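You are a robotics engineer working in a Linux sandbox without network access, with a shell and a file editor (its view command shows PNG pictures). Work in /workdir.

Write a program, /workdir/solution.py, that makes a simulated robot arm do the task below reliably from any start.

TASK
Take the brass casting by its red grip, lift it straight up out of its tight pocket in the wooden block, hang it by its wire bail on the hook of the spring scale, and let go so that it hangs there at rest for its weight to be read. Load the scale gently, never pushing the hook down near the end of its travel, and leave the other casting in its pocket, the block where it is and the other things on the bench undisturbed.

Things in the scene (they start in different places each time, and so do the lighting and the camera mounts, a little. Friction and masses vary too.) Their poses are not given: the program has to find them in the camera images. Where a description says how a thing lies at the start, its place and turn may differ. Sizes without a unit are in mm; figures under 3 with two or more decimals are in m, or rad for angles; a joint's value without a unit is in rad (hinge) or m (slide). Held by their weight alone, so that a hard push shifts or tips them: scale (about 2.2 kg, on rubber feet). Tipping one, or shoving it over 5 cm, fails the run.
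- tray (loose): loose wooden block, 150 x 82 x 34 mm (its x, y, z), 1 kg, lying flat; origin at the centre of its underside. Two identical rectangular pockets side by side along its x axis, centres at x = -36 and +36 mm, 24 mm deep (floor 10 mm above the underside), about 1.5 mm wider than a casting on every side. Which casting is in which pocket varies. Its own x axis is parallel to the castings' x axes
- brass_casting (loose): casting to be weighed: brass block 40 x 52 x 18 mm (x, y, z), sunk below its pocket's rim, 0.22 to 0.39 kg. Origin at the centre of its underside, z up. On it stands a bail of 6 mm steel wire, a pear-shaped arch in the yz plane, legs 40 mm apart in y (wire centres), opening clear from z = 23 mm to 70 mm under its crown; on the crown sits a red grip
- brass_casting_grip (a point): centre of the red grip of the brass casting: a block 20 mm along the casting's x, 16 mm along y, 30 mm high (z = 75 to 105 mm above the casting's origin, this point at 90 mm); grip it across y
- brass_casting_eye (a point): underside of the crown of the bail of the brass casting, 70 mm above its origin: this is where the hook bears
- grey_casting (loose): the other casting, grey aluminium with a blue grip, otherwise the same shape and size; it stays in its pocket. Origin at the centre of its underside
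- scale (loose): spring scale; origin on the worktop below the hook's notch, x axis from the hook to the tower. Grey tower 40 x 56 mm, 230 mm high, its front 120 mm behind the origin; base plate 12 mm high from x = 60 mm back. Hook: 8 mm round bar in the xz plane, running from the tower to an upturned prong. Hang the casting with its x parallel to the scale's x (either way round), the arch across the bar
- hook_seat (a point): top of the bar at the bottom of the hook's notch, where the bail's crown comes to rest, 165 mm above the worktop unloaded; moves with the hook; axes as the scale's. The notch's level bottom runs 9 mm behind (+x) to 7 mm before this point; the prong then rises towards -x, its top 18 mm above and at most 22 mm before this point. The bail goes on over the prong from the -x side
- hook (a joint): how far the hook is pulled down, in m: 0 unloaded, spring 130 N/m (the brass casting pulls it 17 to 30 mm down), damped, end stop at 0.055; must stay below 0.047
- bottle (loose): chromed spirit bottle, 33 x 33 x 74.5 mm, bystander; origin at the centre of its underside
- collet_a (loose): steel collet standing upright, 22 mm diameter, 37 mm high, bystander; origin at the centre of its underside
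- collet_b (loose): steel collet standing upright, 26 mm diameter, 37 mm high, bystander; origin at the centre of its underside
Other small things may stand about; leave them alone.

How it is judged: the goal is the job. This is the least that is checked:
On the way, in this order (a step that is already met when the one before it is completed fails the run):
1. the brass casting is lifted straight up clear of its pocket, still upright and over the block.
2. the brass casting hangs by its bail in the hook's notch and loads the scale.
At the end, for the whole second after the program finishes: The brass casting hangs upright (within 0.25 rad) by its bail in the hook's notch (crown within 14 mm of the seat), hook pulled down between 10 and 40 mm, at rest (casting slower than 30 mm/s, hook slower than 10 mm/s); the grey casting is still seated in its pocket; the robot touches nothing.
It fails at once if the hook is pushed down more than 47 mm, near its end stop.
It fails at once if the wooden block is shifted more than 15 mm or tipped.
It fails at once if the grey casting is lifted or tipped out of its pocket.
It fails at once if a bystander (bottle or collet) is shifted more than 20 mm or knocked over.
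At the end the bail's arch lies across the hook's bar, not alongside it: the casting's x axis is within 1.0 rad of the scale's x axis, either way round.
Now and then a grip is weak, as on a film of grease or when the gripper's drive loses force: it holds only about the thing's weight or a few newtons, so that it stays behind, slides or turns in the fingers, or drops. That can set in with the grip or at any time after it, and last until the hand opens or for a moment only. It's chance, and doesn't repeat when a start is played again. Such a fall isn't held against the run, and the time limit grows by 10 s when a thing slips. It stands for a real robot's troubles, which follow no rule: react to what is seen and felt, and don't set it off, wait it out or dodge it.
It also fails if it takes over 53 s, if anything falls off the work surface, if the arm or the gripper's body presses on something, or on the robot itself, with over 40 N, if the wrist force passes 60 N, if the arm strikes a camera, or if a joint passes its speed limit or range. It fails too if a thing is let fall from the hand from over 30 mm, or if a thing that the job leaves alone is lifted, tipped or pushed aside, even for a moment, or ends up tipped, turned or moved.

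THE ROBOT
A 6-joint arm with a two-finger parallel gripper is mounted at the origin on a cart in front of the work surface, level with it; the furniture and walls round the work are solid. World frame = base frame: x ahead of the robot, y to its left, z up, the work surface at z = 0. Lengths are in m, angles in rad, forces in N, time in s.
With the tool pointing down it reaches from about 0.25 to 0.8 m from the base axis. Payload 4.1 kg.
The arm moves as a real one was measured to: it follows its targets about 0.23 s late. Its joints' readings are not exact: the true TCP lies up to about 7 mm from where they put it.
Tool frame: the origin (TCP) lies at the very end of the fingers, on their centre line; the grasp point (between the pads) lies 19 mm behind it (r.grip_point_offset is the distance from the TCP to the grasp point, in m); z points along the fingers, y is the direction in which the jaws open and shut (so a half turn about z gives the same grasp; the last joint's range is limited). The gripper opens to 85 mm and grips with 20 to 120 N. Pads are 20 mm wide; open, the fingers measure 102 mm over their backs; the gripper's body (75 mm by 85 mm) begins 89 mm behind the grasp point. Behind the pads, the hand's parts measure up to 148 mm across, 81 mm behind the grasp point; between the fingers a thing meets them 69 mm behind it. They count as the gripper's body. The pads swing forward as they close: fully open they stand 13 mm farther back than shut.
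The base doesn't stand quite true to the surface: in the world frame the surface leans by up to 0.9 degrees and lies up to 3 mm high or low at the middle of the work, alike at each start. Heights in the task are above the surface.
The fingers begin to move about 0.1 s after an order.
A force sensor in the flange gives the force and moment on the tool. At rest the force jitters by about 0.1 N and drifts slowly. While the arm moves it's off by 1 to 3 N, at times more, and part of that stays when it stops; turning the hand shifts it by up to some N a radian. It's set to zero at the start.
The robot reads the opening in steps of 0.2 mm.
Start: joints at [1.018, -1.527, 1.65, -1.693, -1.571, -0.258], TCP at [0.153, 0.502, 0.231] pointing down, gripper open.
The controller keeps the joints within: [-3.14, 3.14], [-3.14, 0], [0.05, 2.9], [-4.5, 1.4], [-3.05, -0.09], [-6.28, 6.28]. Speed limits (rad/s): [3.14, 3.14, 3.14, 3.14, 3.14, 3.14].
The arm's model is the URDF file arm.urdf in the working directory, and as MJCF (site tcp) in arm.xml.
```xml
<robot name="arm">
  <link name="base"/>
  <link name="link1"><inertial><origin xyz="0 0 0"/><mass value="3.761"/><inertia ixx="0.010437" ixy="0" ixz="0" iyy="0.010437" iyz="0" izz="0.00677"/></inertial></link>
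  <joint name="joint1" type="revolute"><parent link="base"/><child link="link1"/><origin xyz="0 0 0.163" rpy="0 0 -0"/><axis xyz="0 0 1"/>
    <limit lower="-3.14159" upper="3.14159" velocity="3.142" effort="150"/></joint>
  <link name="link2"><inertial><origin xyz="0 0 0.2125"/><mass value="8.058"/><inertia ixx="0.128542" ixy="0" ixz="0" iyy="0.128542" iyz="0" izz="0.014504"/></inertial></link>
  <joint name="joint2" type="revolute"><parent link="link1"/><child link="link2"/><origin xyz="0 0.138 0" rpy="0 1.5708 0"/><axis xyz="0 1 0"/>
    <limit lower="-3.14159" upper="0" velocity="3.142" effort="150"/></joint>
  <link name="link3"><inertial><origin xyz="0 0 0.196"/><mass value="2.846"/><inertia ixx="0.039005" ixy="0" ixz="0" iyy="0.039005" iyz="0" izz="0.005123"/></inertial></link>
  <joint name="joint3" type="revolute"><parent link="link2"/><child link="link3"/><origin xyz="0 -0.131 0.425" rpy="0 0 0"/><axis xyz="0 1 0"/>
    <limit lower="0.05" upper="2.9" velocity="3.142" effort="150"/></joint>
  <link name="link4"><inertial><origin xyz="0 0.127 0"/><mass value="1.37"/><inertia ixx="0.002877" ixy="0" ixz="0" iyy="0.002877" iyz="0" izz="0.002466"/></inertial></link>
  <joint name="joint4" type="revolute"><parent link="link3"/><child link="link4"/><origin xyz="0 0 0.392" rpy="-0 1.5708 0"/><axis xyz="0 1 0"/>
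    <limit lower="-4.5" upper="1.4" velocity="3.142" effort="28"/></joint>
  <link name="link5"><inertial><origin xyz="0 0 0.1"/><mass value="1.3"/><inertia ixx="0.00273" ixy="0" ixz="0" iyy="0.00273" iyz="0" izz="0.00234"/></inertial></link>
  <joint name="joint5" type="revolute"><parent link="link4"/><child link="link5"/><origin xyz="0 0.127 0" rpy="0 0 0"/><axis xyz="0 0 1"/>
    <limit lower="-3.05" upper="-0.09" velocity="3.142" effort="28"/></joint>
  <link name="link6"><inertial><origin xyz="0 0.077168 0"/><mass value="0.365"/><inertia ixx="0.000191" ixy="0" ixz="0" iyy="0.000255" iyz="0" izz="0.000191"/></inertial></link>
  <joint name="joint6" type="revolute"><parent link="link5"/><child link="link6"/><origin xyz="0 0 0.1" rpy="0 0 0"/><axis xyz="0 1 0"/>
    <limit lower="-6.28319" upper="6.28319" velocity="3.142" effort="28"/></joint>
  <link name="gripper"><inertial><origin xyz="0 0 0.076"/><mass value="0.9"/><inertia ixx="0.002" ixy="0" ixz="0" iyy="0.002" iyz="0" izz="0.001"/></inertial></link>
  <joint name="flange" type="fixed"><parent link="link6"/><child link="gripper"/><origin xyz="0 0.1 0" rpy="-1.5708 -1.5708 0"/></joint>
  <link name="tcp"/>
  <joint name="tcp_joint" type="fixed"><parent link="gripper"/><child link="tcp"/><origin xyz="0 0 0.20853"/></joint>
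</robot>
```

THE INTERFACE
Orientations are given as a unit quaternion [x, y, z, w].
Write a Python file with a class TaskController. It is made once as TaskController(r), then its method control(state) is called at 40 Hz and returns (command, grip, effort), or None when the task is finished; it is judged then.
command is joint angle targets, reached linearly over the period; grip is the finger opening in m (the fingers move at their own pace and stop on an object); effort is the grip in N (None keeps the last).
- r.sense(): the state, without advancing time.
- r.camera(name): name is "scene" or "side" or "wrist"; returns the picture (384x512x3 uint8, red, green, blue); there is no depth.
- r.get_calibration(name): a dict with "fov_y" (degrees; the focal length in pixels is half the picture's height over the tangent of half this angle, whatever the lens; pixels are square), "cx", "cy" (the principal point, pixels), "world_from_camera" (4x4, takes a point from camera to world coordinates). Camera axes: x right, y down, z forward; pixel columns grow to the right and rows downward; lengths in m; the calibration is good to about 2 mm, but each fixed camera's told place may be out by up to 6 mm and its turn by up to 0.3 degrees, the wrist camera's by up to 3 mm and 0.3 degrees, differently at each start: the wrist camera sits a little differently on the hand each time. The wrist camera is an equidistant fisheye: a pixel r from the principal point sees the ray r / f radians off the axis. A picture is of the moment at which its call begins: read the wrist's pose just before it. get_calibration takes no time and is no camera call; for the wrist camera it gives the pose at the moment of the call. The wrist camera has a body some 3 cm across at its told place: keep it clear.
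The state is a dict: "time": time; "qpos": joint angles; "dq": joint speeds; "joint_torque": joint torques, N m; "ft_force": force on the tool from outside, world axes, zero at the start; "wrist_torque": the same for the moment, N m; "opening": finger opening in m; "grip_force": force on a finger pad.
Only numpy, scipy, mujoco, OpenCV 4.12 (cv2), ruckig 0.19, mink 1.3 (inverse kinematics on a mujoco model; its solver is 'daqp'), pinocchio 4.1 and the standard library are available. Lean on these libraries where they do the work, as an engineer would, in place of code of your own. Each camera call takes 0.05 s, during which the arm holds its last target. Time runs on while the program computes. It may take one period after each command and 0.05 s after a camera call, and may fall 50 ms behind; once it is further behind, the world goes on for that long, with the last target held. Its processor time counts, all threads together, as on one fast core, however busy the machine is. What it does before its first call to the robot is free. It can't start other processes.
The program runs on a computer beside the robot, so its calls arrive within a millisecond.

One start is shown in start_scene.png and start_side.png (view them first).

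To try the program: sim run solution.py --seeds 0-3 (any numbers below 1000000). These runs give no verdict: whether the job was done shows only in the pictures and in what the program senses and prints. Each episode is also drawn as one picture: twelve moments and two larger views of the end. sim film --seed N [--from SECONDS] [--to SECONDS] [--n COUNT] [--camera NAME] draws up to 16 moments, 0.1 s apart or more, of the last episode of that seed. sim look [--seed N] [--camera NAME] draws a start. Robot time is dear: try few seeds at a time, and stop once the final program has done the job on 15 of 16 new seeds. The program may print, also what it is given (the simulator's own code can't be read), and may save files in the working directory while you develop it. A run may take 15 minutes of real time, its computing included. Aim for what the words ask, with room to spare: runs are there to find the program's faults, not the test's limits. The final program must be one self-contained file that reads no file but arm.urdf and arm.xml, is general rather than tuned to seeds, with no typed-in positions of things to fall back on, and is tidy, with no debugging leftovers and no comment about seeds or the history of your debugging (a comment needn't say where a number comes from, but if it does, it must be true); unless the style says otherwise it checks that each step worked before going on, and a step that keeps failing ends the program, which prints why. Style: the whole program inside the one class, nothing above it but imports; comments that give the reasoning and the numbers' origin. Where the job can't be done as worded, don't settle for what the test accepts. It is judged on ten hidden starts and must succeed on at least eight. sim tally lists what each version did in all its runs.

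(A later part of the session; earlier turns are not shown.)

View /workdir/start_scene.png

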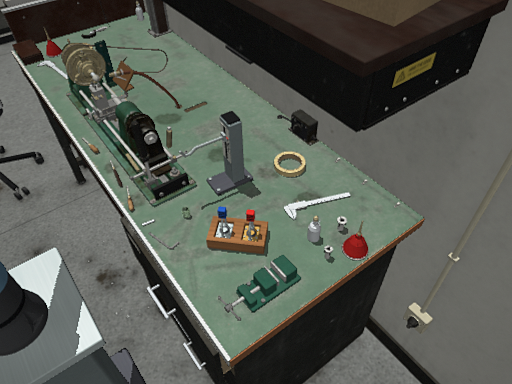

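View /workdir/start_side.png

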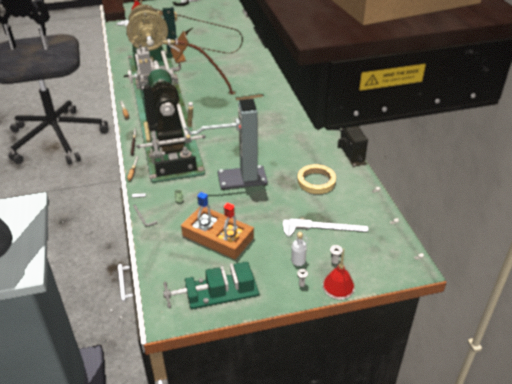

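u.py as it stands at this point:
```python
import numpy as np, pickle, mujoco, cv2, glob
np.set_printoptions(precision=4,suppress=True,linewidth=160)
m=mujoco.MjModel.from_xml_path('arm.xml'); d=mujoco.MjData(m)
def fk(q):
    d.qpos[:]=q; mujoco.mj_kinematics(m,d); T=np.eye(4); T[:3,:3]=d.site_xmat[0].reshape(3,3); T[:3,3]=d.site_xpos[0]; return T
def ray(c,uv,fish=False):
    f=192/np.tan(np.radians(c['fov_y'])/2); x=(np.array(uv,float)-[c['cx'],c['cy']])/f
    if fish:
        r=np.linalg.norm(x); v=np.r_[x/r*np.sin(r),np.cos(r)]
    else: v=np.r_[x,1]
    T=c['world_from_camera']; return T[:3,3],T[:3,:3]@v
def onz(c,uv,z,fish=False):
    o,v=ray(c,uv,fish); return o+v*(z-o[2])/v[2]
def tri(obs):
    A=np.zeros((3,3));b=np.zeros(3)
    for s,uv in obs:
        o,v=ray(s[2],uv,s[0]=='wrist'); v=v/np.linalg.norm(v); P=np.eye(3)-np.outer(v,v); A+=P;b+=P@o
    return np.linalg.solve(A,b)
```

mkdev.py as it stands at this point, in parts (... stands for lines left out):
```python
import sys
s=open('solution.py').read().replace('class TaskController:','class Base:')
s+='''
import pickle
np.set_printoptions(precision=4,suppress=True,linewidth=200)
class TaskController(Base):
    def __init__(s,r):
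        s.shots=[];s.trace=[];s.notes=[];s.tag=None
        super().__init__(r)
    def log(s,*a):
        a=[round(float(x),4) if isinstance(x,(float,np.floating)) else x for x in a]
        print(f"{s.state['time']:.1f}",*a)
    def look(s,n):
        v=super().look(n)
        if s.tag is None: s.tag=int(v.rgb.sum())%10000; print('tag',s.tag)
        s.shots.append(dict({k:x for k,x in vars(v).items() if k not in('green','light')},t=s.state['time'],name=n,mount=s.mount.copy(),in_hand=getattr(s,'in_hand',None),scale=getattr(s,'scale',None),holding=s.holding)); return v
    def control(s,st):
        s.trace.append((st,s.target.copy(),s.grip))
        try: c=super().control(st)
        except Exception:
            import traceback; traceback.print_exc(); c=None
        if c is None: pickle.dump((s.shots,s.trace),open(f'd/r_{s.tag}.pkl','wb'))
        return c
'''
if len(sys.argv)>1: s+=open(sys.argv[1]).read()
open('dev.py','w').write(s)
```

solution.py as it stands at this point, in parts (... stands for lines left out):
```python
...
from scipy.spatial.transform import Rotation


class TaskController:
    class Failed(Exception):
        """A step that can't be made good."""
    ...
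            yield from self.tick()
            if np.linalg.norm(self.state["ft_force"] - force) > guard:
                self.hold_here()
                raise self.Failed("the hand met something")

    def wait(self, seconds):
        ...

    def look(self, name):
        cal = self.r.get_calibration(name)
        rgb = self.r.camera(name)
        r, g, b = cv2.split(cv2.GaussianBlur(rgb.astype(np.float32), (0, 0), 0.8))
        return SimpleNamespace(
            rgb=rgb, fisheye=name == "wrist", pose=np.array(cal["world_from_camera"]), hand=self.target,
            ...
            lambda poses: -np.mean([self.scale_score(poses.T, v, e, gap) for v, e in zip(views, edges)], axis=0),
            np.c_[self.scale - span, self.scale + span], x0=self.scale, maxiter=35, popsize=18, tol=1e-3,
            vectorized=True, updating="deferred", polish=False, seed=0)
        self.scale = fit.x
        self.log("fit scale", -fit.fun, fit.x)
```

```bash
cd /workdir; cat > solution.py <<'E'
import itertools
from types import SimpleNamespace

import cv2
import mink
import mujoco
import numpy as np
import ruckig
from scipy.optimize import differential_evolution, least_squares
from scipy.spatial.transform import Rotation


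class TaskController:
    """Hangs the brass casting on the spring scale.

    The fixed cameras find the block and the scale roughly. The wrist camera then measures both,
    so that most of the arm's own error cancels between the pick and the hook. The job is written
    as generators: every `yield` is one control period.

    Poses are 4x4 matrices. A casting's frame has the task's axes, but its origin at the centre of
    the grip. The scale's pose is (x, y, z, yaw) of its origin on the worktop.
    """

    class Failed(Exception):
        """A step went wrong; unless it is caught and tried again, the program ends."""

    class Blocked(Failed):
        """The wrist felt a contact that should not be there."""

    class Slipped(Failed):
        """The casting is not, or no longer, held well."""

    DT = 0.025
    TRIES = 3

    # From the task's description.
    GRIP_HALF = np.array([0.010, 0.008, 0.015])
    BODY_HALF = np.array([0.020, 0.026, 0.009])
    BODY = np.array([0, 0, -0.081])             # centre of the brass block, from the grip's centre
    EYE = np.array([0, 0, -0.020])              # underside of the crown, likewise
    GRIP_Z = 0.100                              # pocket floor 10 mm + 90 mm
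    PITCH = 0.072                               # between the two pockets
    SEAT_Z = 0.165
    SPRING = 130.0
    WEIGHTS = (0.22 * 9.81, 0.39 * 9.81)

    # The scale's shape in its own frame: the notch is the task's, the rest was measured in wrist
    # pictures. HOOK is the bar's centre line from the prong's tip to the tower; CAP is the dark
    # lid on the tower (centre x, half x, half y, z).
    HOOK = np.array([[-17, 0, 179], [-7, 0, 161], [9, 0, 161], [24, 0, 173], [106, 0, 173]]) / 1000
    CAP = (0.137, 0.018, 0.023, 0.2275)

    # Built-in furniture, triangulated from pictures: the wall cabinet's ledge overhangs the bench
    # at the height of the arm's wrist, and the lathe's lever stands 0.27 high beside the way in.
    LEDGE_X, LEDGE_Z = 0.65, 0.55
    TRAVEL_Z = 0.33
    SURVEY_Z = 0.25                             # finger tips 20 mm above the tower

    # Boxes round the hand at the opening OPEN, in the tool frame (centre, half size), estimated
    # from the task's sizes: pads, fingers, knuckles, body with wrist, camera.
    HAND = np.array([[0, 0, -22, 11, 27, 22], [0, 0, -57, 15, 48, 13], [0, 0, -97, 20, 68, 28],
                     [0, 0, -240, 40, 43, 132], [79, 11, -188, 20, 20, 20]]) / 1000
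    OPEN = 0.036                                # 10 mm clear on each side of the grip
    EFFORT = 70.0

    CORNERS = np.array(list(itertools.product((-1, 1), repeat=3)))
    # An outline is a shape's extent in pixels along these 16 directions (0 right, 4 down, 12 up).
    COMPASS = np.array([np.cos(np.arange(16) * np.pi / 8), np.sin(np.arange(16) * np.pi / 8)])

    def __init__(self, r):
        self.arm = mink.Configuration(mujoco.MjModel.from_xml_path("arm.xml"))
        self.tcp_task = mink.FrameTask("tcp", "site", 1.0, 1.0)
        self.r = r
        self.state = r.sense()
        self.halt()
        self.grip = self.OPEN
        self.guard = np.inf                     # largest sudden force allowed in the present move
        self.force_trend = np.array(self.state["ft_force"])
        self.mount = np.zeros(6)                # wrist camera's shift and turn from its told pose
        self.scale = None
        self.scale_views = []
        self.seated = None                      # the brass casting's pose in its pocket
        self.blue = None                        # centre of the grey casting's grip
        self.hold = None                        # while holding: the TCP in the casting's frame
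        self.first_hold = None                  # the same, and the outlines, when the fingers shut
        self.weight = None
        self.steps = self.job()

    def control(self, state):
        self.state = state
        try:
            next(self.steps)
        except StopIteration:
            return None
        except self.Failed as why:
            print(f"Stopped: {why}.")
            return None
        return self.q, self.grip, self.EFFORT

    # ------------------------------------------------------------------ the job

    def job(self):
        fixed = [self.look("scene"), self.look("side")]
        self.spot_grips(fixed)
        self.spot_scale(fixed)
        yield from self.survey_scale()
        casting, views = yield from self.survey_block()
        for attempt in range(self.TRIES):
            try:
                yield from self.pick(casting, views, first=attempt == 0)
                yield from self.carry()
                yield from self.hang()
            except self.Slipped as why:
                print(f"Looking for the casting again: {why}.")
            yield from self.let_go()
            casting, views = yield from self.find_casting()
            if self.hangs(casting):
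                yield from self.await_rest(casting)
                print("The casting hangs at rest in the notch.")
                return
            if casting[2, 3] > self.GRIP_Z + 0.035:     # higher than if it stood on the block
                raise self.Failed("the casting is caught on the scale, but not in the notch")
        raise self.Failed("the casting keeps getting away")

    def survey_scale(self):
        """Two wrist pictures of the hook, 110 mm apart for depth."""
        poses = [self.off_ledge(self.scale_frame() @ self.hand([0.02, y, 0.30], 0, 0.12))
                 for y in (0.02, -0.09)]
        yield from self.move(self.at_height(self.target, self.TRAVEL_Z), 0.45, 1.2)
        yield from self.move(self.at_height(poses[0], self.TRAVEL_Z), 0.45, 1.2)
        for pose in poses:
            self.scale_views.append((yield from self.look_from(pose)))
        self.fit_scale(self.scale_views, [0.03, 0.03, 0.012, 0.25], 0.004)

    def survey_block(self):
        """Two pictures with only the last joint turned between them. That swings the camera round
        the true tool axis, which shows how it is mounted as well as where the grips are."""
        casting, hold = self.choose_grasp(self.seated)
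        yaw = self.yaw(casting @ hold)
        turn = 1.1 if yaw < self.scale[3] else -1.1
        views = list(self.scale_views)
        for angle in (yaw + turn, yaw):
            views.append((yield from self.look_from(self.survey_pose(casting[:2, 3], angle))))
        self.fit_grips(views, casting)
        self.fit_scale(self.scale_views, [0.008, 0.008, 0.01, 0.06], 0.0012)
        return self.seated, views

    def pick(self, casting, views, first):
        casting, hold = self.choose_grasp(casting)
        yield from self.move(self.off_ledge(self.backed(casting @ hold, 0.11)), 0.25, 1.0)
        views = views + [(yield from self.look_from(self.backed(casting @ hold, 0.04), 0.15))]
        casting = self.fit_grips(views, casting) if first else self.fit_casting(views, [casting])
        if casting is None:
            raise self.Slipped("it is not where it was last seen")
        grasp = casting @ hold
        try:
            yield from self.move(grasp, 0.06, 0.5, guard=8)
            yield from self.settle()
            empty = yield from self.mean_force()
            yield from self.close()
        except self.Blocked:
            raise self.Slipped("the fingers met something at the grip") from None
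        self.hold = hold
        self.first_hold = hold, self.held_outlines(self.look("wrist"))

        # Straight up: 12 mm to try the grip while the pocket still guides the casting, then to
        # 40 mm, which is 16 mm over the rim. A casting that lags behind is set back for a new grip.
        weights = []
        for height, speed in ((0.012, 0.04), (0.040, 0.08)):
            yield from self.move(self.shift(grasp, [0, 0, height]), speed, 0.4, guard=14)
            yield from self.settle()
            weights.append((empty - (yield from self.mean_force()))[2])
            slide = self.track_hold(self.look("wrist"))
            if slide > 0.005 or weights[-1] < self.WEIGHTS[0] / 3 or not self.grip_is_firm():
                yield from self.set_back(self.shift(grasp, [0, 0, min(slide, height)]))
                raise self.Slipped("it slid in the fingers")
        self.weight = np.clip(np.mean(weights), *self.WEIGHTS)

    def close(self):
        for _ in range(self.TRIES):
            self.guard = 25                     # the pads press about 5 N down as they swing in
            yield from self.fingers(0.002, 0.6)
            yield from self.wait(0.25)
            # The reading is about 12 mm on the 16 mm grip at full force.
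            if not 0.008 < self.state["opening"] < 0.019:
                raise self.Slipped("the fingers did not close on the grip")
            if self.grip_is_firm():
                return
            yield from self.fingers(self.OPEN, 0.3)
            yield from self.wait(0.25)
        raise self.Failed("the gripper does not reach its force")

    def grip_is_firm(self):
        return self.state["grip_force"] > self.EFFORT / 2

    def set_back(self, pose):
        try:
            yield from self.move(pose, 0.04, 0.4, guard=6)
            yield from self.settle()
        except self.Blocked:
            pass                                # it already rests on something

    def eye_at(self, x, y, z):
        """The hand's pose that holds the casting square to the scale, its eye there from the seat."""
        return self.scale_frame() @ self.frame(np.array([x, y, z + self.SEAT_Z]) - self.EYE) @ self.hold

    def carry(self):
        """To 50 mm before the seat. With the eye 45 mm above the seat the casting's underside is
        25 mm over the blue grip, and at 50 mm from the bar it may turn freely (radius 33 mm)."""
        x, y, _ = self.in_scale(self.target[:3, 3])
        if x > -0.045 and abs(y) < 0.045:       # picked up from under the bar: out of there first
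            out = [-0.05 - x, 0, 0] if x < 0 else [0, np.copysign(0.05, y) - y, 0]
            yield from self.move(self.shift(self.target, self.scale_frame()[:3, :3] @ out), 0.08, 0.4, guard=8)
        top = self.eye_at(-0.05, 0, 0.045)[2, 3]
        yield from self.move(self.off_ledge(self.at_height(self.target, top)), 0.15, 0.5, guard=10)
        casting = self.target @ np.linalg.inv(self.hold)
        if casting[2, 2] < 0.98:                # picked up askew after a fall: right it where it is
            upright = self.frame(casting[:3, 3], self.yaw(casting)) @ self.hold
            yield from self.move(self.off_ledge(upright), 0.15, 0.5, guard=10)
        x, y, _ = self.in_scale(self.target[:3, 3])
        if x > -0.045:
            yield from self.move(self.eye_at(-0.05, np.copysign(0.05, y), 0.045), 0.2, 0.5, guard=10)

    def hang(self):
        """The hook spans -8 to +18 mm about the seat and the bail is open for 47 mm under its
        eye, so with the eye at +31 mm there are 13 mm to spare above and 8 mm below. The eye is
        set down 3 mm behind the seat, where the grip's lower edges fit between prong and ramp."""
        for _ in range(self.TRIES):
            yield from self.move(self.eye_at(-0.05, 0, 0.035), 0.2, 0.5, guard=10)
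            yield from self.settle()
            view = self.look("wrist")
            self.track_hold(view)
            self.fit_scale(self.scale_views + [view], [0.004, 0.004, 0.004, 0.03], 0.0012)
            try:
                yield from self.move(self.eye_at(-0.038, 0, 0.031), 0.08, 0.5, guard=7)
                yield from self.move(self.eye_at(-0.003, 0, 0.030), 0.06, 0.5, guard=6)
                yield from self.move(self.eye_at(0.003, 0, 0.010), 0.06, 0.5, guard=6)
                yield from self.settle()
                self.track_hold(self.look("wrist"))
                free = yield from self.mean_force()
                # Down to where the spring carries the weight, so that nothing drops at release:
                # 27 mm at most, against the limit of 47. The hook was felt to take up load about
                # 2 mm sooner than the sizes say.
                depth = self.weight / self.SPRING - 0.002
                yield from self.move(self.eye_at(0.003, 0, -depth), 0.03, 0.3, guard=6)
                yield from self.settle()
                if ((yield from self.mean_force()) - free)[2] > 0.4 * self.weight:
                    return
                self.track_hold(self.look("wrist"))
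                print("The hook takes no load; backing off.")
            except self.Blocked:
                print("The bail met the hook; backing off.")
            x, y, _ = self.in_scale(self.apply(self.target @ np.linalg.inv(self.hold), self.EYE))
            yield from self.move(self.eye_at(x, y, 0.031), 0.05, 0.4, guard=12)
            yield from self.move(self.eye_at(-0.045, y, 0.031), 0.05, 0.4, guard=12)
        raise self.Failed("the bail does not go on the hook")

    def let_go(self):
        """Opens slowly, so as not to set the casting swinging, and withdraws along the fingers."""
        self.hold = None
        self.guard = np.inf
        yield from self.fingers(self.OPEN, 0.6)
        yield from self.wait(0.2)
        yield from self.move(self.off_ledge(self.backed(self.target, 0.045)), 0.1, 0.6, guard=15)

    def find_casting(self):
        """Looks down from above the hand's present place, from one side after another, until the
        casting has been measured: on the hook, or wherever it fell."""
        place, yaw = self.target[:2, 3], self.yaw(self.target)
        yield from self.move(self.off_ledge(self.at_height(self.target, self.SURVEY_Z)), 0.25, 1.0)
        views = []
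        for back, turn in ((0, 0), (0, -0.9), (0.06, 0.6), (0.06, -1.6)):
            pose = self.survey_pose(place - [back, 0], yaw + turn)
            views.append((yield from self.look_from(self.shift(pose, [0, 0, back]))))
            casting = self.fit_casting(views, self.casting_guesses(views))
            if casting is not None:
                return casting, views
        raise self.Failed("the casting is nowhere to be seen")

    def hangs(self, casting):
        x, y, z = self.in_scale(self.apply(casting, self.EYE))
        across = abs(casting[:3, 1] @ self.scale_frame()[:3, 1])
        return (np.hypot(x, y) < 0.012 and 0.008 < self.SEAT_Z - z < 0.042
                and casting[2, 2] > np.cos(0.25) and across > np.cos(0.9))

    def await_rest(self, casting):
        """Half a second covers most of a swing. The casting's body, which swings widest, may move
        1.5 pixels in it: some 2 mm, or 10 mm/s."""
        for _ in range(8):
            seen = []
            for _ in range(5):
                seen.append(self.outline(self.look("wrist"), "brass", casting))
                yield from self.wait(0.05)
            if all(s is not None for s in seen):
                if np.ptp(np.array(seen) @ self.COMPASS.T / 8, axis=0).max() < 1.5:
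                    return
        raise self.Failed("the casting does not come to rest")

    # ------------------------------------------------------------------ geometry

    @staticmethod
    def frame(position, yaw=0.0):
        T = np.eye(4)
        T[:2, :2] = [[np.cos(yaw), -np.sin(yaw)], [np.sin(yaw), np.cos(yaw)]]
        T[:3, 3] = position
        return T

    @staticmethod
    def nudge(x):
        """The pose of a shift x[:3] and a rotation vector x[3:]."""
        T = np.eye(4)
        T[:3, :3], T[:3, 3] = cv2.Rodrigues(np.array(x[3:], float))[0], x[:3]
        return T

    @staticmethod
    def yaw(T):
        """Taken from the y axis, which stays level when the hand leans."""
        flip = -1 if T[2, 2] < -0.5 else 1
        return np.arctan2(-flip * T[0, 1], flip * T[1, 1])

    @staticmethod
    def apply(T, points):
        return points @ T[:3, :3].T + T[:3, 3]

    @staticmethod
    def unit(v):
        return v / np.linalg.norm(v, axis=-1, keepdims=True)

    def hand(self, position, yaw, lean=0.0):
        """Fingers down and the camera towards `yaw`; a positive lean takes the wrist the other way."""
        T = self.frame(position)
        T[:3, :3] = Rotation.from_euler("ZYX", [yaw, -lean, np.pi]).as_matrix()
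        return T

    def shift(self, T, by):
        return self.frame(by) @ T

    def at_height(self, T, z):
        return self.shift(T, [0, 0, z - T[2, 3]])

    def backed(self, T, distance):
        return T @ self.frame([0, 0, -distance])

    def scale_frame(self):
        return self.frame(self.scale[:3], self.scale[3])

    def in_scale(self, point):
        return self.apply(np.linalg.inv(self.scale_frame()), point)

    def survey_pose(self, place, yaw):
        return self.off_ledge(self.hand([*place, self.SURVEY_Z], yaw))

    def ledge_gap(self, T):
        """The top of the wrist is taken as a ball of 40 mm radius, 0.33 m behind the TCP."""
        x, _, z = self.apply(T, np.array([0, 0, -0.33]))
        return np.hypot(max(self.LEDGE_X - x, 0), max(self.LEDGE_Z - z, 0)) - 0.04

    def off_ledge(self, T):
        while self.ledge_gap(T) < 0.02:
            T = self.shift(T, [-0.002, 0, 0])
        return T

    def clearance(self, T, points):
        """Signed distance from the hand at T to the nearest of the points."""
        outside = np.abs(self.apply(np.linalg.inv(T), points)[:, None] - self.HAND[:, :3]) - self.HAND[:, 3:]
        return (np.linalg.norm(np.maximum(outside, 0), axis=2) + np.minimum(outside.max(2), 0)).min()

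    def obstacles(self):
        """Points on the hook's centre line, the tower, the block's top and the grey casting."""
        bar = np.vstack([np.linspace(a, b, 10) for a, b in zip(self.HOOK, self.HOOK[1:])])
        tower = np.mgrid[0.12:0.16:3j, -0.028:0.028:4j, 0:0.23:13j].reshape(3, -1).T
        block = np.mgrid[-0.075:0.075:11j, -0.041:0.041:6j, -0.066:-0.066:1j].reshape(3, -1).T
        grey = np.vstack([self.CORNERS * self.GRIP_HALF, [[0, y, z] for y in (-0.02, 0.02) for z in (-0.03, -0.05)]])
        yaw = self.yaw(self.seated)
        return np.vstack([self.apply(self.scale_frame(), np.vstack([bar, tower])),
                          self.apply(self.frame((self.seated[:3, 3] + self.blue) / 2, yaw), block),
                          self.apply(self.frame(self.blue, yaw), grey)])

    def choose_grasp(self, casting):
        """Returns the casting's frame, half turned if that is better, and the TCP's pose in it.

        The camera is always on the frame's +x side, so that it will see the hook ahead of the bail.
        The finger tips go 10 mm past the grip's centre, just short of the bail's shoulders. The
        hand leans only as far as it must to keep 15 mm from the scale and the cabinet's ledge,
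        both at the pick and over the hook, or to reach a casting that has fallen over."""
        obstacles, scale = self.obstacles(), self.scale_frame()
        bench = self.seated[2, 3] - self.GRIP_Z
        options = []
        for turn, lean in itertools.product((0, np.pi), (0, 0.1, 0.2, 0.3, 0.5, 0.8, -0.15, -0.3)):
            turned = casting @ self.frame([0, 0, 0], turn)
            hold = self.hand([0, 0, 0], 0, lean) @ self.frame([0, 0, 0.010 if lean < 0.6 else 0.006])
            grasp = turned @ hold
            tilt = np.arccos(np.clip(-grasp[2, 2], -1, 1))
            lowest = min(self.apply(grasp, box[:3] + self.CORNERS * box[3:])[:, 2].min() for box in self.HAND)
            if tilt > 1.0 or lowest < bench + 0.002:
                continue
            path = [grasp, self.backed(grasp, 0.04), self.backed(grasp, 0.08), self.shift(grasp, [0, 0, 0.04])]
            over_hook = scale @ self.frame([0, 0, self.SEAT_Z + 0.05]) @ hold
            gap = min(min(self.clearance(T, obstacles) for T in path) - 0.004,      # the bar's radius
                      min(self.ledge_gap(T) for T in (path[1], path[3], over_hook)))
            swing = np.arccos(np.clip(turned[:3, 1] @ scale[:3, 1], -1, 1))
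            merit = min(gap, 0.015) - 0.006 * (abs(lean) + tilt) - 0.002 * swing
            if gap > 0:
                options.append((merit, turned, hold))
        if not options:
            raise self.Failed("the casting lies so that the hand can't take its grip")
        return max(options, key=lambda option: option[0])[1:]

    # ------------------------------------------------------------------ motion

    def halt(self):
        """The targets run 0.23 s ahead of the arm; this takes them back to where it is."""
        self.q = np.array(self.state["qpos"])
        self.arm.update(self.q)
        self.target = self.arm.get_transform_frame_to_world("tcp", "site").as_matrix()

    def tick(self):
        """One period, watching for a drop and for contact. The force sensor's offset wanders by
        several newtons as the arm moves, so contact is a force sudden against its 0.5 s trend."""
        yield
        sudden = self.state["ft_force"] - self.force_trend
        self.force_trend += sudden * self.DT / 0.5
        if self.hold is not None and self.state["opening"] < 0.007:
            self.halt()
            raise self.Slipped("it dropped out of the fingers")
        if np.linalg.norm(sudden) > self.guard:
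            self.halt()
            self.force_trend += sudden
            raise self.Blocked("the hand met something")

    def move(self, goal, speed, accel, guard=20):
        """Jerk-limited straight line of the TCP; a radian of turn counts as 0.16 m of way."""
        start, self.guard = self.target, guard
        line = goal[:3, 3] - start[:3, 3]
        turn = Rotation.from_matrix(goal[:3, :3] @ start[:3, :3].T).as_rotvec()
        length = max(np.linalg.norm(line), 0.16 * np.linalg.norm(turn))
        if length < 1e-4:
            return
        limits = ruckig.InputParameter(1)
        limits.target_position = [length]
        limits.max_velocity, limits.max_acceleration, limits.max_jerk = [speed], [accel], [10 * accel]
        profile = ruckig.Trajectory(1)
        ruckig.Ruckig(1).calculate(limits, profile)
        for t in np.arange(self.DT, profile.duration + self.DT, self.DT):
            share = profile.at_time(min(t, profile.duration))[0][0] / length
            self.target = self.shift(start, share * line)
            self.target[:3, :3] = Rotation.from_rotvec(share * turn).as_matrix() @ start[:3, :3]
            self.tcp_task.set_target(mink.SE3.from_matrix(self.target))
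            for _ in range(3):
                self.arm.integrate_inplace(mink.solve_ik(self.arm, [self.tcp_task], 1.0, "daqp", 1e-9), 1.0)
            if np.abs(self.arm.q - self.q).max() > 2.8 * self.DT:       # the joints allow 3.14 rad/s
                raise self.Failed("the arm can't follow the path")
            self.q = self.arm.q
            yield from self.tick()

    def wait(self, seconds):
        for _ in range(round(seconds / self.DT)):
            yield from self.tick()

    def settle(self):
        """Until the joints are within 0.6 mrad (0.4 mm at the TCP) of their targets, 1 s at most."""
        for _ in range(40):
            if np.abs(self.state["qpos"] - self.q).max() < 6e-4:
                return
            yield from self.tick()

    def mean_force(self):
        samples = []
        for _ in range(8):
            yield from self.tick()
            samples.append(self.state["ft_force"])
        return np.mean(samples, axis=0)

    def fingers(self, opening, seconds):
        for order in np.linspace(self.state["opening"], opening, round(seconds / self.DT)):
            self.grip = order
            yield from self.tick()

    def look_from(self, pose, speed=0.3):
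        yield from self.move(pose, speed, 1.2)
        yield from self.settle()
        return self.look("wrist")

    # ------------------------------------------------------------------ cameras

    def look(self, name):
        """A picture with its calibration and the maps the fits work on. Colours are told by hue,
        from differences of channels, which outlasts shadow and haze on the lens; the thresholds
        were set on pictures of this bench, between the grips, the brass and the wood."""
        calibration = self.r.get_calibration(name)
        rgb = self.r.camera(name)
        r, g, b = cv2.split(cv2.GaussianBlur(rgb.astype(np.float32), (0, 0), 0.7))
        return SimpleNamespace(
            fisheye=name == "wrist", pose=np.array(calibration["world_from_camera"]), hand=self.target,
            f=rgb.shape[0] / 2 / np.tan(np.radians(calibration["fov_y"]) / 2),
            centre=np.array([calibration["cx"], calibration["cy"]]),
            green=np.clip((g - (r + b) / 2) / (g + 20) / 0.12, -0.3, 1.2),     # worktop about 1, grey 0
            light=np.log(b + 20), blobs={},
            masks={"red": (r - g > 12 + 0.12 * r) & (g - b < 0.36 * (r - g)) & (b - g < 0.6 * (r - g)),
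                   "blue": (b - g > 6 + 0.1 * b) & (b - r > 8 + 0.12 * b),
                   "brass": (g - b > 10 + 0.2 * g) & (r > g - 5) & (r - g < 0.75 * (g - b))})

    def camera_pose(self, view, mount=None):
        if not view.fisheye:
            return view.pose
        return view.pose @ self.nudge(self.mount if mount is None else mount)

    def project(self, view, points, mount=None):
        T = self.camera_pose(view, mount)
        p = (points - T[:3, 3]) @ T[:3, :3]
        if view.fisheye:
            off_axis = np.hypot(p[..., 0], p[..., 1]) + 1e-12
            k = np.arctan2(off_axis, p[..., 2]) / off_axis
        else:
            k = 1 / p[..., 2]
        return view.centre + view.f * p[..., :2] * k[..., None]

    def ray(self, view, pixel):
        xy = (pixel - view.centre) / view.f
        angle = np.linalg.norm(xy)
        local = np.r_[xy * np.sinc(angle / np.pi), np.cos(angle)] if view.fisheye else self.unit(np.r_[xy, 1])
        T = self.camera_pose(view)
        return T[:3, 3], T[:3, :3] @ local

    @staticmethod
    def blobs(view, colour):
        """Pixel lists of a colour's patches. Brass patches cut by the bail or the hook are joined."""
        if colour not in view.blobs:
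            mask = view.masks[colour].astype(np.uint8)
            if view.fisheye:
                mask = cv2.morphologyEx(mask, cv2.MORPH_OPEN, np.ones((3, 3), np.uint8))
            joined = cv2.dilate(mask, np.ones((15, 15), np.uint8)) if colour == "brass" else mask
            count, labels = cv2.connectedComponents(joined)
            rows, columns = np.nonzero(mask)
            pixels, owner = np.c_[columns, rows], labels[rows, columns]
            view.blobs[colour] = [pixels[owner == k] for k in np.flatnonzero(np.bincount(owner, minlength=count) >= 20)]
        return view.blobs[colour]

    # ------------------------------------------------------------------ the castings

    def model_outline(self, view, colour, casting, mount=None):
        """The outline that a casting's body ("brass") or grip should have. Both look like boxes
        with edges rounded by 3 mm; pixel centres lie half a pixel inside an edge."""
        centre, half = (self.BODY, self.BODY_HALF) if colour == "brass" else (0, self.GRIP_HALF)
        corners = self.apply(casting, centre + self.CORNERS * (half - 0.003))
        rounding = 0.003 * view.f / np.linalg.norm(corners.mean(0) - view.pose[:3, 3])
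        return (self.project(view, corners, mount) @ self.COMPASS).max(0) + rounding - 0.5

    def outline(self, view, colour, casting, reach=30):
        """The outline of the patch that best matches the expected one; None if it is over `reach`
        pixels off or of the wrong size, as when a finger hides it."""
        expected = self.model_outline(view, colour, casting)
        outlines = [(blob @ self.COMPASS).max(0) for blob in self.blobs(view, colour)]
        outlines = [o for o in outlines if 0.7 < o.mean() / expected.mean() < 1.35]
        best = min(outlines, key=lambda o: np.abs(o - expected).max(), default=None)
        return best if best is not None and np.abs(best - expected).max() < reach else None

    @staticmethod
    def soften(errors):
        """Squares to the Cauchy loss with a 1 pixel scale, so a partly hidden edge hardly pulls."""
        return np.sign(errors) * np.sqrt(np.log1p(errors ** 2))

    def spot_grips(self, views):
        """The red and blue patches of a grip's size that both fixed cameras put at one place at
        the grips' height, a pocket's pitch apart. This rules out other red things."""
        def places(view, colour):
            for blob in self.blobs(view, colour):
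                origin, direction = self.ray(view, blob.mean(0))
                distance = (self.GRIP_Z - origin[2]) / direction[2]
                if 2e-4 < len(blob) * (distance / view.f) ** 2 < 16e-4:
                    yield origin + distance * direction

        reds, blues = ([(p + q) / 2 for p, q in itertools.product(*(places(view, colour) for view in views))
                        if np.linalg.norm(p - q) < 0.035] for colour in ("red", "blue"))
        pairs = [(abs(np.linalg.norm(red - blue) - self.PITCH), red, blue) for red in reds for blue in blues]
        misfit, red, self.blue = min(pairs, key=lambda pair: pair[0], default=(np.inf, None, None))
        if misfit > 0.02:
            raise self.Failed("the fixed cameras show no red and blue grip side by side")
        self.seated = self.frame(red, np.arctan2(*(self.blue - red)[1::-1]))

    def fit_grips(self, views, guess):
        """Fits both grips and the wrist camera's mount to the outlines. The line between the grips
        gives the castings' x axis. The mount is held to the task's tolerances, the grips to the
        block's sizes."""
        sense = np.sign(guess[:3, 0] @ (self.blue - guess[:3, 3]))

        def frames(x):
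            yaw = np.arctan2(sense * (x[4] - x[1]), sense * (x[3] - x[0]))
            return {"red": self.frame(x[:3], yaw), "blue": self.frame(x[3:6], yaw)}

        def errors(x):
            T = frames(x)
            return np.array([self.model_outline(view, c, T[c], x[6:]) - outline for view, c, outline in seen])

        def residuals(x):
            return np.r_[self.soften(errors(x).ravel()), x[6:9] / 0.001, x[9:] / 0.002, (x[2] - x[5]) / 0.0007,
                         (x[2] - self.GRIP_Z) / 0.003, (np.linalg.norm(x[:3] - x[3:6]) - self.PITCH) / 0.0005]

        x = np.r_[guess[:3, 3], self.blue, self.mount]
        seen = [(view, c, self.outline(view, c, T)) for view in views for c, T in frames(x).items()]
        seen = [item for item in seen if item[2] is not None]
        if any(sum(c == colour for _, c, _ in seen) < 2 for colour in ("red", "blue")):
            raise self.Failed("the wrist camera does not see the grips")
        x = least_squares(lambda x: np.r_[errors(x).ravel(), x[6:] / 1e-4], x, x_scale=0.001, max_nfev=5).x
        x = least_squares(residuals, x, x_scale=0.001, max_nfev=20, ftol=1e-4).x
        if np.median(np.abs(errors(x))) > 1.0 or abs(x[2] - self.GRIP_Z) > 0.015:
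            raise self.Failed("the wrist pictures of the grips don't agree")
        self.seated, self.blue, self.mount = frames(x)["red"], x[3:6], x[6:]
        return self.seated

    def triangulate(self, views, colour, areas):
        """Points where the rays to two patches, of an area (m^2) within the given range, meet."""
        for pair in itertools.combinations(views, 2):
            for blobs in itertools.product(*(self.blobs(view, colour) for view in pair)):
                (a, u), (b, v) = (self.ray(view, blob.mean(0)) for view, blob in zip(pair, blobs))
                ranges = np.linalg.lstsq(np.c_[u, -v], b - a, rcond=None)[0]
                p, q = a + ranges[0] * u, b + ranges[1] * v
                sized = all(areas[0] < len(blob) * (d / view.f) ** 2 < areas[1]
                            for view, blob, d in zip(pair, blobs, ranges))
                if sized and np.linalg.norm(p - q) < 0.015 and -0.04 < p[2] < 0.25:
                    yield (p + q) / 2

    def casting_guesses(self, views):
        """Poses that join a red and a brass patch. The brass patch's centre is the less sure, being
        partly hidden, so upright is tried as well."""
        pairs = itertools.product(self.triangulate(views, "red", (1.5e-4, 12e-4)),
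                                  list(self.triangulate(views, "brass", (3e-4, 35e-4))))
        pairs = sorted(pairs, key=lambda pair: abs(np.linalg.norm(pair[0] - pair[1]) + self.BODY[2]))
        guesses = []
        for grip, body in pairs[:2]:
            if np.linalg.norm(grip - body) < 0.13:
                tilted = Rotation.align_vectors([grip - body], [[0, 0, 1]])[0].as_rotvec()
                guesses += [self.nudge(np.r_[grip, tilt]) @ self.frame([0, 0, 0], yaw)
                            for tilt in (tilted, np.zeros(3)) for yaw in np.arange(3) * np.pi / 3]
        return guesses

    def fit_casting(self, views, guesses):
        """The pose, in all six freedoms, that best explains the red and brass outlines, or None."""
        best_cost, best = np.inf, None
        for guess in guesses:
            seen = [(view, c, self.outline(view, c, guess)) for view in views for c in ("red", "brass")]
            seen = [item for item in seen if item[2] is not None]
            if any(sum(c == colour for _, c, _ in seen) < 2 for colour in ("red", "brass")):
                continue

            def errors(x):
                T = guess @ self.nudge(x)
                return np.concatenate([self.model_outline(view, c, T) - outline for view, c, outline in seen])

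            steps = [0.001] * 3 + [0.02] * 3
            x = least_squares(errors, np.zeros(6), x_scale=steps, max_nfev=8, ftol=1e-2).x
            fit = least_squares(lambda x: self.soften(errors(x)), x, x_scale=steps, max_nfev=12, ftol=1e-3)
            cost = np.mean(fit.fun ** 2)
            if cost < best_cost and np.median(np.abs(errors(fit.x))) < 1.2:
                best_cost, best = cost, guess @ self.nudge(fit.x)
        if best is not None and np.linalg.norm((best - self.seated)[:3, 3]) < 0.005 and best[2, 2] > 0.97:
            # Back in its pocket, whose walls hide the body's sides and fix its attitude.
            turn = np.pi * (best[:3, 0] @ self.seated[:3, 0] < 0)
            return self.frame([*best[:2, 3], self.seated[2, 3]], self.yaw(self.seated) + turn)
        return best

    def held_outlines(self, view):
        """What the wrist picture shows of the held casting, against what `hold` predicts."""
        casting = view.hand @ np.linalg.inv(self.hold)
        return view, {colour: self.outline(view, colour, casting, reach=60) for colour in ("red", "brass")}

    def track_hold(self, view):
        """Compares the picture with the one taken as the fingers shut, corrects `hold` if the
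        casting has slid or turned between the pads, and returns how far it has slid down.
        Only edges that the fingers can't hide count: the grip's near and far ones, and the far
        half of the body's."""
        hold, (first_view, before) = self.first_hold
        now = self.held_outlines(view)[1]
        if now["red"] is None:
            raise self.Slipped("it is gone from between the fingers")
        edges = {"red": [4, 4, 4, 12, 12, 12], "brass": [8, 9, 10, 11, 12, 13, 14, 15, 0]}
        colours = [c for c in edges if before[c] is not None and now[c] is not None]
        casting = first_view.hand @ np.linalg.inv(hold)

        def moved(x):
            return self.nudge([x[0], 0, -x[1], 0, x[2], 0])

        def residuals(x):
            errors = [(self.model_outline(first_view, c, casting @ moved(x))
                       - self.model_outline(first_view, c, casting) - (now[c] - before[c]))[edges[c]] for c in colours]
            # A slip follows gravity, so a shift along x is held to be unlikely.
            return np.concatenate(errors + [x / [0.0003, 0.008, 0.2]])

        x = least_squares(residuals, np.zeros(3), x_scale=[0.001, 0.001, 0.02], max_nfev=10).x
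        if x[1] > 0.028:                        # the pads overlapped the grip by 25 mm
            raise self.Slipped("it has slid out of the fingers")
        # A pixel of noise in an edge amounts to some 2 mm of slide.
        self.hold = np.linalg.inv(moved(x)) @ hold if x[1] > 0.003 or abs(x[2]) > 0.04 else hold
        return max(x[1], 0)

    # ------------------------------------------------------------------ the scale

    @staticmethod
    def sample(image, pixels):
        return cv2.remap(image, pixels.astype(np.float32), None, cv2.INTER_LINEAR, borderMode=cv2.BORDER_REPLICATE)

    @staticmethod
    def place(poses, points):
        """The points as placed by each of many (x, y, z, yaw) poses."""
        x, y, z, yaw = poses.T[:, :, None]
        c, s = np.cos(yaw), np.sin(yaw)
        px, py, pz = points.T
        return np.stack([x + c * px - s * py, y + s * px + c * py, z + pz], axis=-1)

    def scale_edges(self, view, pose):
        """Points and outward normals, in the scale's frame, on the hook's silhouette (both sides and
        round the tip) as this camera sees it, and on the cap's rim."""
        camera = self.apply(np.linalg.inv(self.frame(pose[:3], pose[3])), view.pose[:3, 3])
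        points, normals = [], []
        for a, b, n in zip(self.HOOK, self.HOOK[1:], (3, 2, 3, 7)):
            axis = a + (np.arange(n)[:, None] + 0.5) / n * (b - a)
            side = self.unit(np.cross(b - a, axis - camera))
            points += [axis, axis]
            normals += [side, -side]
        tip = self.HOOK[0]
        side = self.unit(np.cross(tip - self.HOOK[1], tip - camera))
        ahead = self.unit(np.cross(tip - camera, side))
        fan = np.linspace(-1, 1, 7)[:, None]
        points = np.vstack(points + [tip] * len(fan))
        normals = np.vstack(normals + [ahead * np.cos(fan) + side * np.sin(fan)])
        x, half_x, half_y, z = self.CAP
        rim = np.array([p for s in (-1, 1) for k in (-0.6, 0, 0.6) for p in ([s, k, 0], [k, s, 0])])
        return (points + 0.004 * normals, normals), (rim * [half_x, half_y, 0] + [x, 0, z], np.trunc(rim))

    def scale_score(self, poses, view, edges, gap):
        """Contrast across the edges, sampled `gap` to either side; about 0 for a wrong pose and 0.5
        or more for the right one. The bar is less green than what is behind it and, unless it is
        in the arm's shadow, lighter; the cap is darker."""
        def steps(points, normals):
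            inner, outer = (self.project(view, self.place(poses, points + d * normals)) for d in (-gap, gap))
            return [self.sample(image, outer) - self.sample(image, inner) for image in (view.light, view.green)]

        lighter, greener = steps(*edges[0])
        bar = np.tanh(np.maximum(-2 * lighter, -0.2) + greener).mean(1)
        cap = np.tanh(steps(*edges[1])[0]).mean(1)
        return 0.7 * bar + 0.3 * cap

    def spot_scale(self, views):
        """Searches the arm's reach for an even grey column with a dark top and green to both sides,
        then tries every direction of the hook round the 60 best places."""
        grid = np.mgrid[0.25:0.85:0.005, -0.45:0.45:0.005].reshape(2, -1).T
        spots = np.c_[grid, np.zeros((len(grid), 2))]
        score = 0
        for view in views:
            column = self.project(view, self.place(spots, np.outer([0.23, 0.19, 0.14, 0.09, 0.04], [0, 0, 1])))
            across = np.r_[view.pose[:2, 0], 0] * 0.05
            flanks = np.array([[0, 0, z] + k * across for z in (0.23, 0.14, 0.09) for k in (-1, 1)])
            light, green = self.sample(view.light, column), self.sample(view.green, column)
            score = (score + np.clip(light[:, 1:].mean(1) - light[:, 0], -1, 0.8) - light[:, 1:].std(1)
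                     - np.abs(green[:, 1:]).mean(1)
                     + self.sample(view.green, self.project(view, self.place(spots, flanks))).mean(1))
        towers = spots[np.argsort(-score)[:60]]
        options = []
        for yaw in np.arange(-np.pi, np.pi, 0.05):
            poses = towers + [-self.CAP[0] * np.cos(yaw), -self.CAP[0] * np.sin(yaw), 0, yaw]
            score = np.mean([self.scale_score(poses, v, self.scale_edges(v, poses[0]), 0.004) for v in views], axis=0)
            options.append((score.max(), poses[score.argmax()]))
        score, self.scale = max(options, key=lambda option: option[0])
        if score < 0.2:
            raise self.Failed("the fixed cameras show no scale")

    def fit_scale(self, views, span, gap):
        """Refines the scale's pose in wrist pictures, within `span` of the present one."""
        edges = [self.scale_edges(view, self.scale) for view in views]
        fit = differential_evolution(
            lambda poses: -np.mean([self.scale_score(poses.T, v, e, gap) for v, e in zip(views, edges)], axis=0),
            np.c_[self.scale - span, self.scale + span], x0=self.scale, maxiter=40, popsize=20, tol=1e-3,
            vectorized=True, updating="deferred", polish=False, rng=0)
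        if -fit.fun < 0.3:
            raise self.Failed("the wrist camera does not see the hook")
        self.scale = fit.x
E
cat > mkdev.py <<'E'
import sys
s=open('solution.py').read().replace('class TaskController:','class Base:')
s=s.replace("        return max(x[1], 0)","        self.log('hold',x,colours)\n        return max(x[1], 0)")
s=s.replace("        self.scale = fit.x","        self.scale = fit.x; self.log('scale',-fit.fun,fit.x)")
s=s.replace("        if score < 0.2:","        self.log('spot',score,self.scale,self.seated[:2,3])\n        if score < 0.2:")
s=s.replace("        if np.median(np.abs(errors(x))) > 1.0","        self.log('grips',(x*1000).round(1),len(seen),np.median(np.abs(errors(x))),np.median(errors(x)))\n        if np.median(np.abs(errors(x))) > 1.0")
s=s.replace("options.append((merit, turned, hold))","options.append((merit, turned, hold)); self.opt=max(self.opt,(merit,round(gap,4),lean,round(swing,2)))").replace("        obstacles, scale = self.obstacles()","        self.opt=(-9,)\n        obstacles, scale = self.obstacles()")
s=s.replace("        grasp = casting @ hold\n","        grasp = casting @ hold; self.log('grasp',*self.opt[1:])\n")
s=s.replace("        self.weight = np.clip","        self.log('weights',*weights)\n        self.weight = np.clip")
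s=s.replace("if ((yield from self.mean_force()) - free)[2] >","ld=(yield from self.mean_force()) - free; self.log('load',ld,depth,depth*130)\n                if ld[2] >")
s=s.replace("        return (np.hypot(x, y) < 0.012","        self.log('found eye',np.array([x,y,z-.165])*1000,'tilt',np.arccos(min(1,casting[2,2])),'yaw',np.arccos(min(1,across)),self.fc)\n        return (np.hypot(x, y) < 0.012")
s=s.replace("        if best is not None and np.linalg.norm((best","        self.fc=best_cost\n        if best is not None and np.linalg.norm((best")
s=s.replace("                if np.ptp(","                self.log('rest',np.ptp(np.array(seen) @ self.COMPASS.T / 8, axis=0),'max guard share',self.gs)\n                if np.ptp(")
s=s.replace("        if np.linalg.norm(sudden) > self.guard:","        self.gs=max(self.gs,(round(float(np.linalg.norm(sudden)/self.guard),2),self.guard,round(self.state['time'],1)))\n        if np.linalg.norm(sudden) > self.guard:")
s=s.replace("        rgb = self.r.camera(name)\n","        rgb = self.r.camera(name); self.last=(name,rgb,calibration)\n")
s+='''
import pickle
np.set_printoptions(precision=4,suppress=True,linewidth=200)
class TaskController(Base):
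    gs=(0,); fc=None
    def __init__(s,r):
        s.shots=[];s.trace=[];s.tag=None
        super().__init__(r)
    def log(s,*a):
        a=[round(float(x),4) if isinstance(x,(float,np.floating)) else x for x in a]
        print(f"{s.state['time']:.1f}",*a)
    def look(s,n):
        v=super().look(n)
        if s.tag is None: s.tag=int(s.last[1].sum())%10000; print('tag',s.tag)
        s.shots.append(dict(rgb=s.last[1],cal=s.last[2],hand=v.hand,t=s.state['time'],name=n,mount=s.mount.copy(),hold=s.hold,scale=s.scale,seated=s.seated,blue=s.blue)); return v
    def control(s,st):
        s.trace.append((st,s.target.copy(),s.grip))
        try: c=super().control(st)
        except Exception:
            import traceback; print(traceback.format_exc()); c=None
        if c is None: pickle.dump((s.shots,s.trace),open(f'd/r_{s.tag}.pkl','wb'))
        return c
'''
if len(sys.argv)>1: s+=open(sys.argv[1]).read()
open('dev.py','w').write(s)
E
python mkdev.py; mkdir -p old; cp d/r_* old/
cat > off.py <<'E'
from u import *
import dev,time
from types import SimpleNamespace as NS
class R:
    def sense(s): return dict(qpos=np.array([1.018,-1.527,1.65,-1.693,-1.571,-.258]),ft_force=np.zeros(3),time=0)
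    def get_calibration(s,n): return s.c
    def camera(s,n): return s.im
def mk(): r=R(); return dev.TaskController(r)
def view(c,s):
    c.r.im=s['rgb']; c.r.c=s.get('cal') or dict(world_from_camera=s['pose'],cx=s['centre'][0],cy=s['centre'][1],fov_y=2*np.degrees(np.arctan(192/s['f'])))
    v=c.look(s['name']); v.hand=s['hand']; return v
if __name__=='__main__':
  for f in sorted(glob.glob('old/r_*.pkl')):
    sh,_=pickle.load(open(f,'rb')); c=mk(); V=[view(c,s) for s in sh]
    c.spot_grips(V[:2]);c.spot_scale(V[:2]);c.fit_scale(V[2:4],[0.03, 0.03, 0.012, 0.25], 0.004)
    t=time.time();cs,h=c.choose_grasp(c.seated);print(c.opt,time.time()-t);t=time.time()
    c.fit_grips(V[2:6],cs);print(time.time()-t);c.fit_scale(V[2:4],[0.008, 0.008, 0.01, 0.06], 0.0012);c.fit_grips(V[2:7],c.seated)
    if len(V)>12:
        c.hold=np.linalg.inv(sh[8]['in_hand']); c.first_hold=c.hold,c.held_outlines(V[7])
        for v in V[8:14]: c.track_hold(v)
        W=[V[15],V[16]]; t=time.time(); G=c.casting_guesses(W); T=c.fit_casting(W,G); print(len(G),T is not None and c.hangs(T),time.time()-t)
E
python off.py
```

```text
tag 2631
0.0 spot 0.4009 [ 0.5286  0.0175  0.     -0.0916] [ 0.4838 -0.0066]
0.0 scale 0.6219 [ 0.5282  0.0314 -0.0024 -0.0749]
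(np.float64(0.011892238564394626), np.float64(0.0161), 0, np.float64(1.55)) 0.010877609252929688
0.0 grips [490.   -8.4  97.9 486.2 -80.2  98.   -1.5  -1.7  -0.3   3.4  -2.4  -0. ] 7 0.3538 0.3101
0.05222725868225098
0.0 scale 0.4951 [ 0.5327  0.0334 -0.0025 -0.0886]
0.0 grips [490.4  -8.1  98.8 486.2 -79.9  98.8  -1.9  -1.6  -0.5   3.5  -1.9   0.4] 8 0.3676 0.2958
tag 3743
0.0 spot 0.5847 [0.5703 0.0233 0.     0.5084] [ 0.5943 -0.1393]
0.0 scale 0.6636 [ 0.564   0.0166 -0.0042  0.4885]
(np.float64(0.012734097728830137), np.float64(0.0467), 0, np.float64(1.13)) 0.009401082992553711
0.0 grips [ 594.3 -141.7  100.7  536.9  -98.4  100.5   -1.4   -2.2   -0.7    2.2   -1.8    0.6] 8 0.3126 0.0589
0.03958559036254883
0.0 scale 0.5654 [ 0.5671  0.0195 -0.0032  0.5081]
0.0 grips [ 594.4 -141.6  100.8  536.9  -98.5  100.6   -1.3   -2.2   -0.7    2.2   -2.     0.4] 10 0.2625 0.0321
0.0 hold [-0.0001  0.0003 -0.0279] ['red', 'brass']
0.0 hold [-0.0001  0.0003 -0.0252] ['red', 'brass']
0.0 hold [-0.      0.0017 -0.0197] ['red', 'brass']
0.0 hold [-0.0001  0.0013 -0.0195] ['red', 'brass']
0.0 hold [-0.0001  0.0013 -0.0196] ['red', 'brass']
0.0 hold [-0.0001  0.0013 -0.0197] ['red', 'brass']
0.0 found eye [ -2.724   -1.1545 -37.1379] tilt 0.0886 yaw 0.1209 1.1743
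6 True 0.06001925468444824
tag 4511
0.0 spot 0.4564 [0.5753 0.0233 0.     0.5084] [ 0.6019 -0.1174]
0.0 scale 0.7223 [ 0.5699  0.021  -0.0029  0.5458]
(np.float64(0.012249859836805453), np.float64(0.0421), 0, np.float64(1.38)) 0.009053230285644531
0.0 grips [ 599.7 -114.8  101.6  573.2  -47.6  101.5   -0.6   -0.9   -0.3    0.3   -0.6    1.2] 8 0.3865 -0.1077
0.043129682540893555
0.0 scale 0.5962 [ 0.5722  0.0214 -0.0012  0.5616]
0.0 grips [ 599.9 -114.5  102.7  573.4  -47.5  102.6   -0.8   -1.    -0.4    0.    -0.1    1.2] 10 0.4227 -0.1675
0.0 hold [-0.      0.0002 -0.0201] ['red', 'brass']
0.0 hold [-0.0001  0.0003 -0.0242] ['red', 'brass']
0.0 hold [-0.0001 -0.0001 -0.0227] ['red', 'brass']
0.0 hold [-0.0001 -0.0011 -0.0251] ['red', 'brass']
0.0 hold [-0.0001 -0.0012 -0.022 ] ['red', 'brass']
0.0 hold [-0.0001 -0.001  -0.0245] ['red', 'brass']
0.0 found eye [  3.5023  -1.2228 -20.8864] tilt 0.0134 yaw 0.0014 0.9133
6 True 0.06949639320373535
tag 4531
0.0 spot 0.6768 [0.551  0.0667 0.     0.2084] [ 0.598  -0.0753]
0.0 scale 0.75 [ 0.551   0.0726 -0.0016  0.1967]
(np.float64(0.014594257371879086), np.float64(0.0473), 0, np.float64(0.2)) 0.009226799011230469
0.0 grips [598.6 -72.5 100.1 526.7 -71.1 100.   -1.2  -1.   -0.1   1.6  -1.6   0.4] 7 0.3393 0.1115
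0.03908562660217285
0.0 scale 0.6385 [ 0.5538  0.0753 -0.0017  0.2075]
0.0 grips [598.6 -72.8  99.6 526.6 -71.4  99.4  -1.2  -0.8  -0.2   2.1  -1.2   0.5] 9 0.3381 0.0289
0.0 hold [-0.0001  0.0003 -0.0223] ['red', 'brass']
0.0 hold [-0.0001  0.0004 -0.023 ] ['red', 'brass']
0.0 hold [-0.0001  0.0005 -0.0197] ['red', 'brass']
0.0 hold [-0.0001  0.0005 -0.0197] ['red', 'brass']
0.0 hold [-0.0001  0.0006 -0.0203] ['red', 'brass']
0.0 hold [-0.0001  0.0005 -0.0197] ['red', 'brass']
0.0 found eye [  2.5119  -1.1776 -24.9931] tilt 0.0116 yaw 0.0113 0.7489
6 True 0.1134195327758789
tag 4781
0.0 spot 0.4267 [ 0.5481  0.0507  0.     -0.0416] [ 0.5282 -0.0258]
0.0 scale 0.7211 [ 0.5409  0.0515 -0.0028 -0.0775]
(np.float64(0.011723033817814837), np.float64(0.0171), -0.15, np.float64(0.74)) 0.00906991958618164
0.0 grips [527.3 -25.7  99.8 476.7  25.3  99.6  -0.4  -0.7  -0.2   0.7  -0.9   0.4] 6 0.3387 -0.0194
0.03450655937194824
0.0 scale 0.6254 [ 0.5426  0.0507 -0.0027 -0.0557]
0.0 grips [527.5 -25.5 100.4 476.9  25.2  99.7  -0.3  -0.8  -0.3   0.4  -1.4   0.3] 8 0.3314 -0.0387
0.0 hold [-0.0001  0.0003 -0.0449] ['red', 'brass']
0.0 hold [-0.0001  0.0003 -0.0514] ['red', 'brass']
0.0 hold [-0.0001  0.0004 -0.0389] ['red', 'brass']
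0.0 hold [-0.0001  0.0004 -0.0424] ['red', 'brass']
0.0 hold [-0.0001  0.0004 -0.0448] ['red', 'brass']
0.0 hold [-0.0001  0.0004 -0.0424] ['red', 'brass']
0.0 found eye [  2.8344  -0.6316 -18.8734] tilt 0.0129 yaw 0.0091 0.7625
6 True 0.10352611541748047
tag 7659
0.0 spot 0.4887 [ 0.5386  0.1125  0.     -0.0916] [ 0.604  -0.1165]
0.0 scale 0.6741 [ 0.5412  0.1182 -0.0038 -0.0526]
(np.float64(0.014973449882545606), np.float64(0.0462), 0, np.float64(0.01)) 0.008974075317382812
0.0 grips [ 608.3 -109.3  100.3  536.2 -105.7  100.2   -1.3    0.2    0.1   -0.4   -1.8    0.2] 8 0.3756 0.1123
0.045413970947265625
0.0 scale 0.5599 [ 0.5417  0.1186 -0.0011 -0.0366]
0.0 grips [ 608.2 -109.6  100.4  536.1 -105.7  100.5   -1.7    0.5    0.1   -0.2   -0.9    0.4] 10 0.3961 0.0623
0.0 hold [-0.0001 -0.0006 -0.0277] ['red', 'brass']
0.0 hold [-0.0001  0.0004 -0.0266] ['red', 'brass']
0.0 hold [-0.0001  0.0006 -0.0113] ['red', 'brass']
0.0 hold [-0.0001 -0.0005 -0.0186] ['red', 'brass']
0.0 hold [-0.0001 -0.0006 -0.0149] ['red', 'brass']
0.0 hold [-0.0001 -0.0006 -0.0148] ['red', 'brass']
0.0 found eye [  2.6309  -0.1311 -24.9597] tilt 0.0216 yaw 0.0171 0.8622
6 True 0.0844111442565918
tag 997
0.0 spot 0.7538 [0.4882 0.012  0.     0.0584] [ 0.5354 -0.0877]
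0.0 scale 0.6505 [ 0.4836  0.0213 -0.0027  0.0954]
(np.float64(0.014315790737651938), np.float64(0.0387), 0, np.float64(0.34)) 0.009049415588378906
0.0 grips [533.5 -80.4 102.7 603.1 -98.4 102.8   0.6  -1.9  -0.2   2.    0.5   0.2] 8 0.3326 0.0856
0.0497584342956543
0.0 scale 0.5351 [ 0.487   0.0209 -0.0023  0.0823]
0.0 grips [533.7 -80.6 102.1 603.1 -98.6 102.4   0.7  -1.8  -0.4   2.4   0.6   0.2] 10 0.3125 0.0171
0.0 hold [-0.0001  0.0002 -0.02  ] ['red', 'brass']
0.0 hold [-0.0001  0.0013 -0.0225] ['red', 'brass']
0.0 hold [-0.0001  0.0003 -0.0309] ['red', 'brass']
0.0 hold [-0.0001  0.0013 -0.0286] ['red', 'brass']
0.0 hold [-0.0001 -0.0001 -0.0313] ['red', 'brass']
0.0 hold [-0.0001 -0.0001 -0.0313] ['red', 'brass']
0.0 found eye [  4.3539  -0.6663 -28.0921] tilt 0.0127 yaw 0.013 0.9902
6 True 0.08032894134521484
```

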